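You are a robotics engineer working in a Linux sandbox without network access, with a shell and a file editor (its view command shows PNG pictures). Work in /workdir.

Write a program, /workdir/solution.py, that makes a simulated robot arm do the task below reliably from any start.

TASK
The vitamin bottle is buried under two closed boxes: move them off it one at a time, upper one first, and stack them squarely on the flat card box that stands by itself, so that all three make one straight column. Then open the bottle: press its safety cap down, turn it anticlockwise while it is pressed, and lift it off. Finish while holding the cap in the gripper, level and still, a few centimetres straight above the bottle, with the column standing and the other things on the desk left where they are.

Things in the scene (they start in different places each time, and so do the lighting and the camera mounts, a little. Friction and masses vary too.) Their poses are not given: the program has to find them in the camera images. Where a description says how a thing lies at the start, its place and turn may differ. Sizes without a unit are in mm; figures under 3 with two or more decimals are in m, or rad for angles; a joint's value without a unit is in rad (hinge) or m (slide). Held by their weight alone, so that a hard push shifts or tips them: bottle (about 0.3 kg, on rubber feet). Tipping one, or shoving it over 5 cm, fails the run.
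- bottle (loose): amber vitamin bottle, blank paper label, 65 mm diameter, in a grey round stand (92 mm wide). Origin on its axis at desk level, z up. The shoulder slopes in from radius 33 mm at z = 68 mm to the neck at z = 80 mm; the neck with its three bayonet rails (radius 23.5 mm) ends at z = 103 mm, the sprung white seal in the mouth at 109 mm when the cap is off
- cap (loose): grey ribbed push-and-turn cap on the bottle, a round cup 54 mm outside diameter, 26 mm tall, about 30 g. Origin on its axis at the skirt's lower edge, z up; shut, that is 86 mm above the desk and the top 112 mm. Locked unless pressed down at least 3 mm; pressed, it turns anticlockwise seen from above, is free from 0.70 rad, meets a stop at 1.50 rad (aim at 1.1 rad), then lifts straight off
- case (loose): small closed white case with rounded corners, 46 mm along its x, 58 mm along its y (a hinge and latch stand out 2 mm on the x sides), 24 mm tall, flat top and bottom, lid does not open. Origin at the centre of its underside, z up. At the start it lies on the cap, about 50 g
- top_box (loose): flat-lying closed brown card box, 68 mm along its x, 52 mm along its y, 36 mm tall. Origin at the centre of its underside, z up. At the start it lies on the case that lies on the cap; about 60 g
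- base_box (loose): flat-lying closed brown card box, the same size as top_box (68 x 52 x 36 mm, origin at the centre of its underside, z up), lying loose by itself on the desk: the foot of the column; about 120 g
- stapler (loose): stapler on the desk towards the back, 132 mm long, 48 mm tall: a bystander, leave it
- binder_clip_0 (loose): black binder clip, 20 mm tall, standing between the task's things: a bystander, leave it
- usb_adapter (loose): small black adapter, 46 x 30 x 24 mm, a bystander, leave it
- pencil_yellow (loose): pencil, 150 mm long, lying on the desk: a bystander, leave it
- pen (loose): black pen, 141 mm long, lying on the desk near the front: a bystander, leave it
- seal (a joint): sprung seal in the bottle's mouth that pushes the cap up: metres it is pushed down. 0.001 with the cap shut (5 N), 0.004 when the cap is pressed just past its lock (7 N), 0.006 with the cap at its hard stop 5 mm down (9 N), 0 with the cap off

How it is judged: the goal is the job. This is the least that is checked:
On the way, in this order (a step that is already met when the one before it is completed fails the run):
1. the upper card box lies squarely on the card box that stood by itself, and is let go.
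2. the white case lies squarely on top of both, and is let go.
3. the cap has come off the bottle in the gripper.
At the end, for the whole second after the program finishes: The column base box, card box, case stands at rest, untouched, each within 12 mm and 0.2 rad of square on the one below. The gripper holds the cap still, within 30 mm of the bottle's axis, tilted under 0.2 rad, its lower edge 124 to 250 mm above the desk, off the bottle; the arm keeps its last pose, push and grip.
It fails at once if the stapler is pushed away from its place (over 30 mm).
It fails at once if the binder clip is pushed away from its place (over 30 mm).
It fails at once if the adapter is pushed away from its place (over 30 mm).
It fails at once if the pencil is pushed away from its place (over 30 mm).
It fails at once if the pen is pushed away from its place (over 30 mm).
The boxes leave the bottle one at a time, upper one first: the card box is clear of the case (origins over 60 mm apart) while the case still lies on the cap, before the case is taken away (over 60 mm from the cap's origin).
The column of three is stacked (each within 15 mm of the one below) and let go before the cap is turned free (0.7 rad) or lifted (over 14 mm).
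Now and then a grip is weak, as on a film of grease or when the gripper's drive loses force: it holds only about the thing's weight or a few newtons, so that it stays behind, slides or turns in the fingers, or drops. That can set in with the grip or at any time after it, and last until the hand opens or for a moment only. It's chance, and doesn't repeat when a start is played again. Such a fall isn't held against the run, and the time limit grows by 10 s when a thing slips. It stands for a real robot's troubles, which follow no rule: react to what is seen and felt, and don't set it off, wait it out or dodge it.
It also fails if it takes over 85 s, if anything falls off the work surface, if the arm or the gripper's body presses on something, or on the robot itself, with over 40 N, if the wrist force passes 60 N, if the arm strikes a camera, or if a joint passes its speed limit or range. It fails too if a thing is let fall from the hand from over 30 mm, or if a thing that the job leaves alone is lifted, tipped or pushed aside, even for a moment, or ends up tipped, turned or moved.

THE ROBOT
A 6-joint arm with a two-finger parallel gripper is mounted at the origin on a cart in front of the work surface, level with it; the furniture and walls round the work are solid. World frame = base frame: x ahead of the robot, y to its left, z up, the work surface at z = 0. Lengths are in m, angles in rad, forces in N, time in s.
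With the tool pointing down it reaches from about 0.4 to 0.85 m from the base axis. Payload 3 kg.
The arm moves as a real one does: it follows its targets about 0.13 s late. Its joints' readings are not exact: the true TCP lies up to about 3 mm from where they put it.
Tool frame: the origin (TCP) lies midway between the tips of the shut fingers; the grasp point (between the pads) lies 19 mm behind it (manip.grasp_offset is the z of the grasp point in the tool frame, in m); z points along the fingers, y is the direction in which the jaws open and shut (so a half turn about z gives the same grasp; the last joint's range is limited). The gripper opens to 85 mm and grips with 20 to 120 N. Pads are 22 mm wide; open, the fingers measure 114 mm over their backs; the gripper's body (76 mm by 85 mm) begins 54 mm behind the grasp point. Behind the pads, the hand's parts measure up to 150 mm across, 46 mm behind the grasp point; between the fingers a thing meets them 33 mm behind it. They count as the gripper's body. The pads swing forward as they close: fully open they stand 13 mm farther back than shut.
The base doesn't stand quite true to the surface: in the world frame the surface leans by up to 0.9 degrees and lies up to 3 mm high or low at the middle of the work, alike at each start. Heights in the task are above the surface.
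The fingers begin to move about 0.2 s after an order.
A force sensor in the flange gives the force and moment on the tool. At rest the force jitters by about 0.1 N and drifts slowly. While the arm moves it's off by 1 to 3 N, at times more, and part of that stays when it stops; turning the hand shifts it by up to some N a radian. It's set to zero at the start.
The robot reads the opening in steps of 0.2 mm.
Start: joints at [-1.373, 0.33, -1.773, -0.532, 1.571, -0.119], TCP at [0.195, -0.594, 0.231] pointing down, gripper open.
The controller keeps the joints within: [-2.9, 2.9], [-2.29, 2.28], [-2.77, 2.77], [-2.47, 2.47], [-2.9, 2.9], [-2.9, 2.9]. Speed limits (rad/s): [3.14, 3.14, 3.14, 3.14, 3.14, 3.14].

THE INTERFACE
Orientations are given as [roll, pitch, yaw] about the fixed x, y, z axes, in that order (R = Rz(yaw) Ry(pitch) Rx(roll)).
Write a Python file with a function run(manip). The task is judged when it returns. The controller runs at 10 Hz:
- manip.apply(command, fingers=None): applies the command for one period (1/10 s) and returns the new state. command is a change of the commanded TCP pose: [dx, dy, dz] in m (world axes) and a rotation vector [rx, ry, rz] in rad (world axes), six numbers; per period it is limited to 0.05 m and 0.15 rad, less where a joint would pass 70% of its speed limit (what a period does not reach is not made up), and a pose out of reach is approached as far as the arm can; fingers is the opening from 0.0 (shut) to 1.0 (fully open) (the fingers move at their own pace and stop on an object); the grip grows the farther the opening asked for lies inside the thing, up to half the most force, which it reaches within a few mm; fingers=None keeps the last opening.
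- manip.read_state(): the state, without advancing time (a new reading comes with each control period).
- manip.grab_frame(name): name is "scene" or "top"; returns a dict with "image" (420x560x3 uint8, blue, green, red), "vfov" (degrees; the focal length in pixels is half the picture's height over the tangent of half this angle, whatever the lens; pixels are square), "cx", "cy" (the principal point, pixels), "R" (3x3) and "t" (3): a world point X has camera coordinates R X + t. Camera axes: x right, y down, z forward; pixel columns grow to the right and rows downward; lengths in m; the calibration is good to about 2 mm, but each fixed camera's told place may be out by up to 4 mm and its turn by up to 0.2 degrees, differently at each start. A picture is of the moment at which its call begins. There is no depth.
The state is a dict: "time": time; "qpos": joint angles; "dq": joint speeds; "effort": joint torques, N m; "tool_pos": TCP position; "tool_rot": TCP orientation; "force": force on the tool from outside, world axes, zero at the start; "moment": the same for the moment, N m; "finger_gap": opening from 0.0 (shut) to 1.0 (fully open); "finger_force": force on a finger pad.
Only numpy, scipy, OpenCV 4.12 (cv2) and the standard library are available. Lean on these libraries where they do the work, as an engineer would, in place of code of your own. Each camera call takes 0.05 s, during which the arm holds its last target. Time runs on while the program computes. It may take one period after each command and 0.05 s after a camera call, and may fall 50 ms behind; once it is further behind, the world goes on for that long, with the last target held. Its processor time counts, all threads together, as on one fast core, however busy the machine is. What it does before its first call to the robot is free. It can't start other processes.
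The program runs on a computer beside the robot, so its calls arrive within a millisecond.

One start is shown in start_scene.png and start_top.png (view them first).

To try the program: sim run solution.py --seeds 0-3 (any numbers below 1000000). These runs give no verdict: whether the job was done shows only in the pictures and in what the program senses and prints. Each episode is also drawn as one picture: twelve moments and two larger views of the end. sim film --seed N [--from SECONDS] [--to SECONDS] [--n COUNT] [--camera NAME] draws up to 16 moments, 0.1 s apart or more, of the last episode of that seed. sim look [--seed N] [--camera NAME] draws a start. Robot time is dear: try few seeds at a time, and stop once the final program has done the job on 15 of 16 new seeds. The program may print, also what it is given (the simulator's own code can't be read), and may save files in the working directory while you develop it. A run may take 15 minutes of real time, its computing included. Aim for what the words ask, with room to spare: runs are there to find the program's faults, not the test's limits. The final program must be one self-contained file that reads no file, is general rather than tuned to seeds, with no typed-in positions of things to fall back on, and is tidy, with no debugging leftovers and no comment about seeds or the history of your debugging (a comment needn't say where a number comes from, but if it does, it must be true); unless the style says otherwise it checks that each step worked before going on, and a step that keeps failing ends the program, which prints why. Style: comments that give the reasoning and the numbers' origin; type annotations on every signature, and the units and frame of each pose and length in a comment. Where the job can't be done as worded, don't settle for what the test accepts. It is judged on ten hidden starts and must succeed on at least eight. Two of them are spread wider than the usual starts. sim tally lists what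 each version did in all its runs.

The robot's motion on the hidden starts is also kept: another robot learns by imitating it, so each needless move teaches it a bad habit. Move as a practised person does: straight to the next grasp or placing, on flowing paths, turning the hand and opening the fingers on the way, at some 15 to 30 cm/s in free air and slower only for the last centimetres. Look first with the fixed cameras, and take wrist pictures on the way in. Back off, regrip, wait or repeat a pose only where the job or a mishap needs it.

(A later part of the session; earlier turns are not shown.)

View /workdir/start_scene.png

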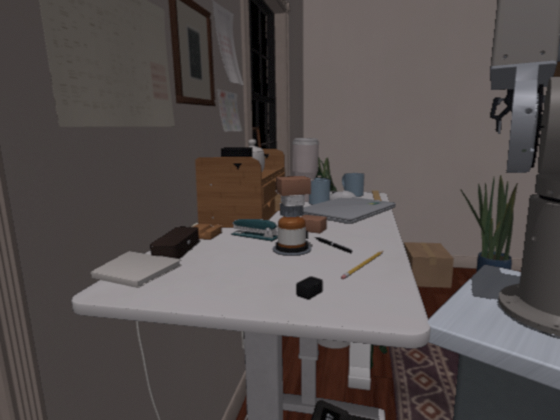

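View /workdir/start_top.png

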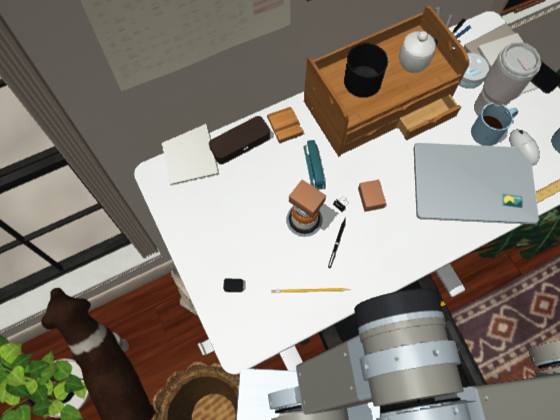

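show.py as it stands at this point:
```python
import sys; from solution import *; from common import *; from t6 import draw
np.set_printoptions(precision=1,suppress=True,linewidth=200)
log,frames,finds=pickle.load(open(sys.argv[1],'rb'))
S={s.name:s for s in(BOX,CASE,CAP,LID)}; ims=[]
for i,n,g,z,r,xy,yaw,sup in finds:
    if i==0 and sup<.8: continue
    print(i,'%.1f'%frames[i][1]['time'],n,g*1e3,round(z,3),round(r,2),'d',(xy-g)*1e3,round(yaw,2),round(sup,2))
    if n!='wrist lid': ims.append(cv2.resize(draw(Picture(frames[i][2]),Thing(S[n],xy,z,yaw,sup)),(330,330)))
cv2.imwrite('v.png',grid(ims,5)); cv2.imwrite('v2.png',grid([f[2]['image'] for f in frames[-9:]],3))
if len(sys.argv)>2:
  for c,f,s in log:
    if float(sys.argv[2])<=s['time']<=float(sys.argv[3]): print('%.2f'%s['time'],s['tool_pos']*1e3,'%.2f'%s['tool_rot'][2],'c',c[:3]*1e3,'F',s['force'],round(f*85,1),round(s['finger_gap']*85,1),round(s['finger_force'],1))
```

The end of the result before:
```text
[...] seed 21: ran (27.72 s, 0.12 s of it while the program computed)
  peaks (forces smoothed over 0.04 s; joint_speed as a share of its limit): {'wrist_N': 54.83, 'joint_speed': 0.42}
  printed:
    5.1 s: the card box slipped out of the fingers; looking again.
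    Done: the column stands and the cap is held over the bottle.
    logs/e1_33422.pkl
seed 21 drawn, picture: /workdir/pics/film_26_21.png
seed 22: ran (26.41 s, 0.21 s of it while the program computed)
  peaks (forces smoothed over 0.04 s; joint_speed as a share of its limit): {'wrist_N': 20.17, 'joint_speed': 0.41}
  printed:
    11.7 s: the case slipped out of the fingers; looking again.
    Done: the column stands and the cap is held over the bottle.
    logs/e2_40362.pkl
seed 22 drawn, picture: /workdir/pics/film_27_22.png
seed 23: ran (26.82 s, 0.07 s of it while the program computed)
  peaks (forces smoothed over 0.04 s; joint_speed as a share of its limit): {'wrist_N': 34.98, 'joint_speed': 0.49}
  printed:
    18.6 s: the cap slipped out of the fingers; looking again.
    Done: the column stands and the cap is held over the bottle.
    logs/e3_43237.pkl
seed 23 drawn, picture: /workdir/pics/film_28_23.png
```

```bash
cd /workdir; python3 st.py e d1; for f in e1_33422 e3_43237 e2_40362; do python3 show.py logs/$f.pkl | grep -v lid; done; python3 show.py logs/e1_33422.pkl 9 16 | grep 'F \[' | awk -F'F \\[' '{split($2,a,/[] ]+/); print}' | cut -c1-115 | sed -n '14,52p'
```

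View /workdir/pics/film_27_22.png

View /workdir/pics/film_28_23.png

```text
logs/d1_52758.pkl T 24.8 base [ 405.7 -161.2] 0.98 pile [624.9 121.9] 0.96 lid [[-6.1, 5.0], [-4.6, 6.6], [-4.5, 6.7]] 0.86
    box@0 d[-0.  0.] y0.00 s0.98 | case@111 d[2.3 1.1] y-0.01 s0.66 |  box@36 d[2.5 0.6] y0.02 s1.00 | cap@86 d[-0.5 -0.8] y0.00 s0.86 | case@72 d[-0.5 -0.3] y0.06 s0.61 | 
   [t4.3 z141.0->141.0 min141.0 gap50.8 ff66/66/66 F0[-1.1 -0.5  4.2] Fmax4 end4.3] [t9.2 z141.1->42.2 min42.2 gap51.1 ff67/18/18 F0[0.2 1.3 3.8] Fmax14 end13.8] [t15.1 z117.2->78.4 min78.4 gap56.5 ff67/26/19 F0[-0.2 -0.7  4.5] Fmax12 end10.5] [t20.7 z91.4->154.5 min86.6 gap52.0 ff65/63/62 F0[-0.3 -0.3  4.3] Fmax27 end-0.6] 
logs/e1_33422.pkl T 26.4 base [533.7 128.6] 1.0 pile [493.  -81.3] 1.0 lid [[3.1, 2.1], [2.2, 2.0], [3.0, 2.4]] 0.79
    box@0 d[0.4 1.5] y-0.02 s1.00 | cap@86 d[-7.6  1.5] y0.00 s0.03 |  box@36 d[-0.3 -0.7] y-0.02 s1.00 | cap@86 d[ 0.3 -0.9] y0.00 s0.96 | case@72 d[3.4 1. ] y0.00 s0.71 | 
   [t3.6 z141.0->162.1 min140.9 gap51.1 ff66/19/19 F0[-1.4  0.6  3.7] Fmax4 end-0.6] [t11.8 z9.3->44.6 min9.3 gap50.8 ff62/14/14 F0[-0.3 -0.9  4.9] Fmax9 end8.0] [t17.0 z117.3->75.6 min75.6 gap56.5 ff69/21/11 F0[0.1 1.7 4.1] Fmax18 end17.0] [t22.4 z91.2->154.3 min86.6 gap52.3 ff66/62/61 F0[0.2 1.2 4.8] Fmax55 end-0.1] 
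logs/e2_40362.pkl T 25.1 base [ 519.5 -110.9] 0.98 pile [547.3 176.7] 1.0 lid [[-1.7, -3.0], [-1.6, -2.3], [-1.6, -2.1]] 0.71
   case@111 d[-3.  -1.2] y0.27 s0.71 |  box@36 d[0.4 0.2] y-0.01 s0.98 |  box@0 d[14.3 -4.3] y0.00 s0.96 | cap@86 d[-0.4 -0.7] y0.00 s0.96 | case@72 d[ 0.6 -0.1] y0.00 s0.71 | 
   [t4.5 z141.0->41.9 min41.9 gap51.1 ff66/19/19 F0[-0.1 -0.6  3.7] Fmax11 end9.9] [t9.9 z117.2->141.1 min117.2 gap56.5 ff67/39/25 F0[ 0.1 -1.   4.6] Fmax5 end-1.4] [t16.1 z9.3->81.6 min9.3 gap44.4 ff62/24/17 F0[-0.1 -0.4  0.1] Fmax9 end8.5] [t21.0 z91.1->154.4 min86.4 gap52.0 ff63/62/61 F0[-1.6 -0.7  4.5] Fmax20 end-0.4] 
logs/e3_43237.pkl T 25.5 base [549.8 118.2] 0.96 pile [556.6 -78.6] 0.95 lid [[-1.6, -2.7], [-1.8, -2.7], [-1.7, -2.7]] 0.7
   case@111 d[-1.3  0. ] y-0.09 s0.71 |  box@36 d[ 1.2 -0.2] y0.01 s0.98 | cap@86 d[-2.8 -1.4] y0.00 s0.88 | case@72 d[1.2 0.5] y-0.02 s0.89 |  box@0 d[6.4 0.5] y1.53 s0.02 | cap@86 d[-4.  -0.7] y0.00 s0.70 | 
   [t3.6 z141.0->39.6 min39.6 gap51.1 ff66/19/18 F0[-1.9 -0.3  3.8] Fmax13 end9.6] [t9.7 z117.0->75.6 min75.6 gap56.5 ff68/23/17 F0[-0.6  1.2  4.3] Fmax20 end15.9] [t14.6 z91.0->144.0 min86.7 gap52.3 ff64/62/61 F0[-3.2  1.7  6.1] Fmax38 end-0.4] [t23.9 z90.6->153.9 min90.6 gap53.8 ff62/62/62 F0[-1.  -0.7  4.1] Fmax5 end-0.6] 
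0 0.0 card box [531.  127.1] 0.0 0.02 d [2.7 1.5] 1.2 1.0
0 0.0 card box [492.4 -81.9] 0.136 0.02 d [0.6 0.6] 1.85 1.0
3 8.4 card box [493.  -81.3] 0.136 0.03 d [-26.8   6.6] 2.6 0.0
3 8.4 card box [533.7 128.6] 0.0 0.02 d [0.4 1.5] 1.18 1.0
3 8.4 card box [513.3  23.6] 0.0 0.23 d [-13.1  -3.2] 1.17 0.91
3 8.4 cap [493.  -81.3] 0.086 0.02 d [-7.6  1.5] 0.01 0.03
3 8.4 case [493.  -81.3] 0.112 0.03 d [-0.4 -3.2] 0.13 0.82
4 16.3 card box [534.  130.1] 0.036 0.02 d [-0.3 -0.7] 1.18 1.0
5 19.7 cap [493.  -81.3] 0.086 0.02 d [ 0.3 -0.9] 0.01 0.96
6 21.7 case [533.7 129.4] 0.072 0.02 d [3.4 1. ] 1.2 0.71
0 0.0 card box [548.6 121.2] 0.0 0.02 d [ 1.3 -3. ] 0.57 0.96
0 0.0 card box [552.8 -70.8] 0.136 0.02 d [ 3.8 -7.7] 1.99 0.95
3 7.0 case [556.6 -78.6] 0.112 0.02 d [-1.3  0. ] 0.33 0.71
4 8.9 card box [549.8 118.2] 0.036 0.02 d [ 1.2 -0.2] 0.57 0.98
5 12.2 cap [556.6 -78.6] 0.086 0.02 d [-2.8 -1.4] 0.39 0.88
6 13.8 case [551.  118.1] 0.072 0.02 d [1.2 0.5] 0.55 0.89
7 21.9 card box [553.7 -80. ] 0.136 0.03 d [-25.3  10.9] 0.16 0.0
7 21.9 card box [549.8 118.2] 0.0 0.02 d [6.4 0.5] 2.1 0.02
7 21.9 card box [551.8  19.1] 0.0 0.22 d [-16.9 152.2] 2.13 0.0
7 21.9 card box [549.8 118.2] 0.036 0.03 d [-7.7 -1.3] 2.11 0.02
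7 21.9 cap [553.7 -80. ] 0.086 0.02 d [-4.  -0.7] 0.0 0.7
7 21.9 case [551.  118.1] 0.072 0.03 d [1.3 0.5] 0.55 0.91
0 0.0 card box [ 518.1 -111. ] 0.0 0.02 d [1.4 0.1] 0.94 0.98
0 0.0 card box [546.6 177.6] 0.136 0.02 d [ 0.7 -0.8] 1.36 1.0
3 7.2 case [547.3 176.7] 0.112 0.02 d [-3.  -1.2] 0.06 0.71
4 9.4 card box [ 519.5 -110.9] 0.036 0.02 d [0.4 0.2] 0.93 0.98
5 13.2 card box [547.3 176.7] 0.136 0.03 d [-28.5  -6. ] 0.09 0.0
5 13.2 card box [ 519.5 -110.9] 0.0 0.02 d [14.3 -4.3] 0.94 0.96
5 13.2 card box [533.4  32.9] 0.0 0.26 d [710.5 863.2] 0.91 0.0
5 13.2 card box [ 519.5 -110.9] 0.036 0.03 d [0.4 0.2] 0.94 1.0
5 13.2 cap [547.3 176.7] 0.086 0.02 d [-0.4 -0.7] 0.35 0.96
5 13.2 case [533.4  32.9] 0.0 0.26 d [ 20.9 -60.5] 0.81 0.57
6 20.4 case [ 519.9 -110.8] 0.072 0.02 d [ 0.6 -0.1] 0.94 0.71
10.32 [477.5  64.8 186. ] 1.18 c [  7.5 -20.  -15.2] F [-2.2 -0.6  0. ] 85.0 85.0 0.0
10.42 [487.6  44.2 174.6] 1.18 c [  4.7 -12.6 -18.7] F [-1.3 -0.4  0.9] 85.0 85.0 0.0
10.52 [494.8  29.9 159. ] 1.18 c [  1.9  -5.2 -19.2] F [-1.4 -1.4  0.2] 85.0 85.0 0.0
10.62 [497.6  22.5 140. ] 1.18 c [  0.2  -0.6 -19.2] F [-0.7  0.3  0.5] 85.0 85.0 0.0
10.72 [498.6  20.  120.8] 1.18 c [  0.    0.  -19.2] F [-1.  -0.4  1.1] 85.0 85.0 0.0
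10.82 [499.   19.4 101.5] 1.18 c [  0.    0.  -19.2] F [-1.6 -0.2  0.6] 85.0 85.0 0.0
10.92 [499.2  19.3  82.3] 1.18 c [  0.    0.  -19.2] F [-1.   1.   0.4] 85.0 85.0 0.0
11.02 [499.3  19.2  63.1] 1.18 c [  0.    0.  -18.7] F [-2.6  0.7  0.2] 85.0 85.0 0.0
11.12 [499.3  19.2  44.6] 1.18 c [  0.    0.  -15.2] F [-1.2 -0.6  0.4] 85.0 85.0 0.0
11.22 [498.   19.3  28.4] 1.18 c [ 0.   0.  -9.6] F [-1.2  0.3 -0.7] 85.0 85.0 0.0
11.32 [496.2  19.6  16.8] 1.18 c [ 0.  0. -4.] F [-0.8 -0.2 -1.2] 85.0 85.0 0.0
11.42 [495.3  19.7  10.8] 1.18 c [0. 0. 0.] F [-1.9  0.   0.6] 46.0 85.0 0.0
11.52 [495.3  19.1   9. ] 1.18 c [0. 0. 0.] F [-1.6  0.6  0. ] 46.0 85.0 0.0
11.62 [496.3  18.5   9. ] 1.18 c [0. 0. 0.] F [-1.8  0.6  0.2] 46.0 72.9 0.0
11.72 [496.8  18.2   9. ] 1.17 c [0. 0. 0.] F [-1.6  0.3  0.1] 46.0 58.7 0.0
11.82 [497.4  18.    9.3] 1.17 c [0. 0. 0.] F [-1.8 -0.2  3.6] 46.0 50.8 62.6
11.92 [497.4  18.    9.3] 1.17 c [0.  0.  0.5] F [-2.1 -0.3  5.1] 51.2 50.8 62.8
12.02 [497.4  18.    9.3] 1.17 c [0.  0.  3.9] F [-1.9 -0.5  5.1] 51.2 50.8 62.8
12.12 [497.8  18.   11.9] 1.17 c [0.  0.  9.4] F [-2.  -1.  -0.5] 51.2 51.3 32.5
12.22 [499.3  17.8  21.2] 1.17 c [ 0.  0. 15.] F [-1.9  0.1 -1.2] 51.2 51.3 32.4
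12.32 [501.2  17.6  35.8] 1.17 c [ 0.   0.  18.4] F [-1.  -0.  -1.1] 51.4 51.3 32.4
12.42 [501.8  17.5  53.2] 1.17 c [ 0.   0.  18.9] F [-1.  -0.3 -0.2] 51.4 51.3 32.4
12.52 [500.3  17.7  70.9] 1.17 c [ 0.   0.  18.9] F [-1.4 -0.6 -0.3] 51.4 51.5 21.8
12.62 [497.5  18.   87.7] 1.17 c [ 0.   0.  18.4] F [-3.5 -0.8 -1.1] 51.4 51.5 21.8
12.72 [497.4  18.  105.6] 1.17 c [ 0.3  0.8 15. ] F [-1.4  0.5 -0.3] 51.5 51.5 21.8
12.82 [497.9  18.  120.9] 1.17 c [2.1 6.7 9.4] F [-0.5  1.  -0.3] 51.5 51.5 21.8
12.92 [500.   21.5 131.4] 1.17 c [ 4.6 15.   3.2] F [-0.8 -1.  -0.6] 51.5 51.5 14.0
13.02 [504.2  34.2 136.6] 1.17 c [ 6.5 21.1 -4.9] F [-1.1 -1.7 -1.2] 51.5 51.5 14.0
13.12 [510.4  53.2 136.1] 1.17 c [  6.8  22.  -12.3] F [-2.2 -0.1  2.1] 51.5 51.5 14.0
13.22 [516.2  74.3 125.3] 1.17 c [  6.5  21.1 -18. ] F [-2.  -1.2  1.6] 51.5 51.5 14.0
13.32 [522.9  94.6 109.6] 1.17 c [  4.6  15.  -19.5] F [-1.1  0.5 -0.4] 51.5 51.5 14.0
13.42 [527.7 110.5  91.1] 1.18 c [  2.1   6.7 -18. ] F [-0.8  1.  -0.9] 51.5 51.5 14.0
13.52 [530.2 119.3  73.5] 1.18 c [  0.3   0.8 -12.3] F [-1.5  0.3 -1.2] 51.5 51.5 14.0
13.62 [530.9 122.3  60.2] 1.18 c [ 0.   0.  -5.3] F [-2.  -0.6 -1.1] 51.5 51.5 14.0
13.72 [531.2 123.5  53.1] 1.18 c [ 0.   0.  -0.6] F [-1.7 -0.6 -0.5] 51.5 51.5 14.0
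13.82 [531.4 124.8  50.3] 1.18 c [ 0.  0. -1.] F [-1.6 -1.5 -0.2] 51.5 51.5 14.0
13.92 [531.3 125.7  48.8] 1.18 c [ 0.  0. -1.] F [-0.7 -1.2 -0.5] 51.5 51.5 14.0
14.02 [531.2 126.4  47.6] 1.18 c [ 0.  0. -1.] F [-0.5 -0.3 -0.3] 51.5 51.5 14.0
14.12 [531.2 126.8  46.4] 1.18 c [ 0.  0. -1.] F [-0.6 -0.6  0.2] 51.5 51.5 14.0
```

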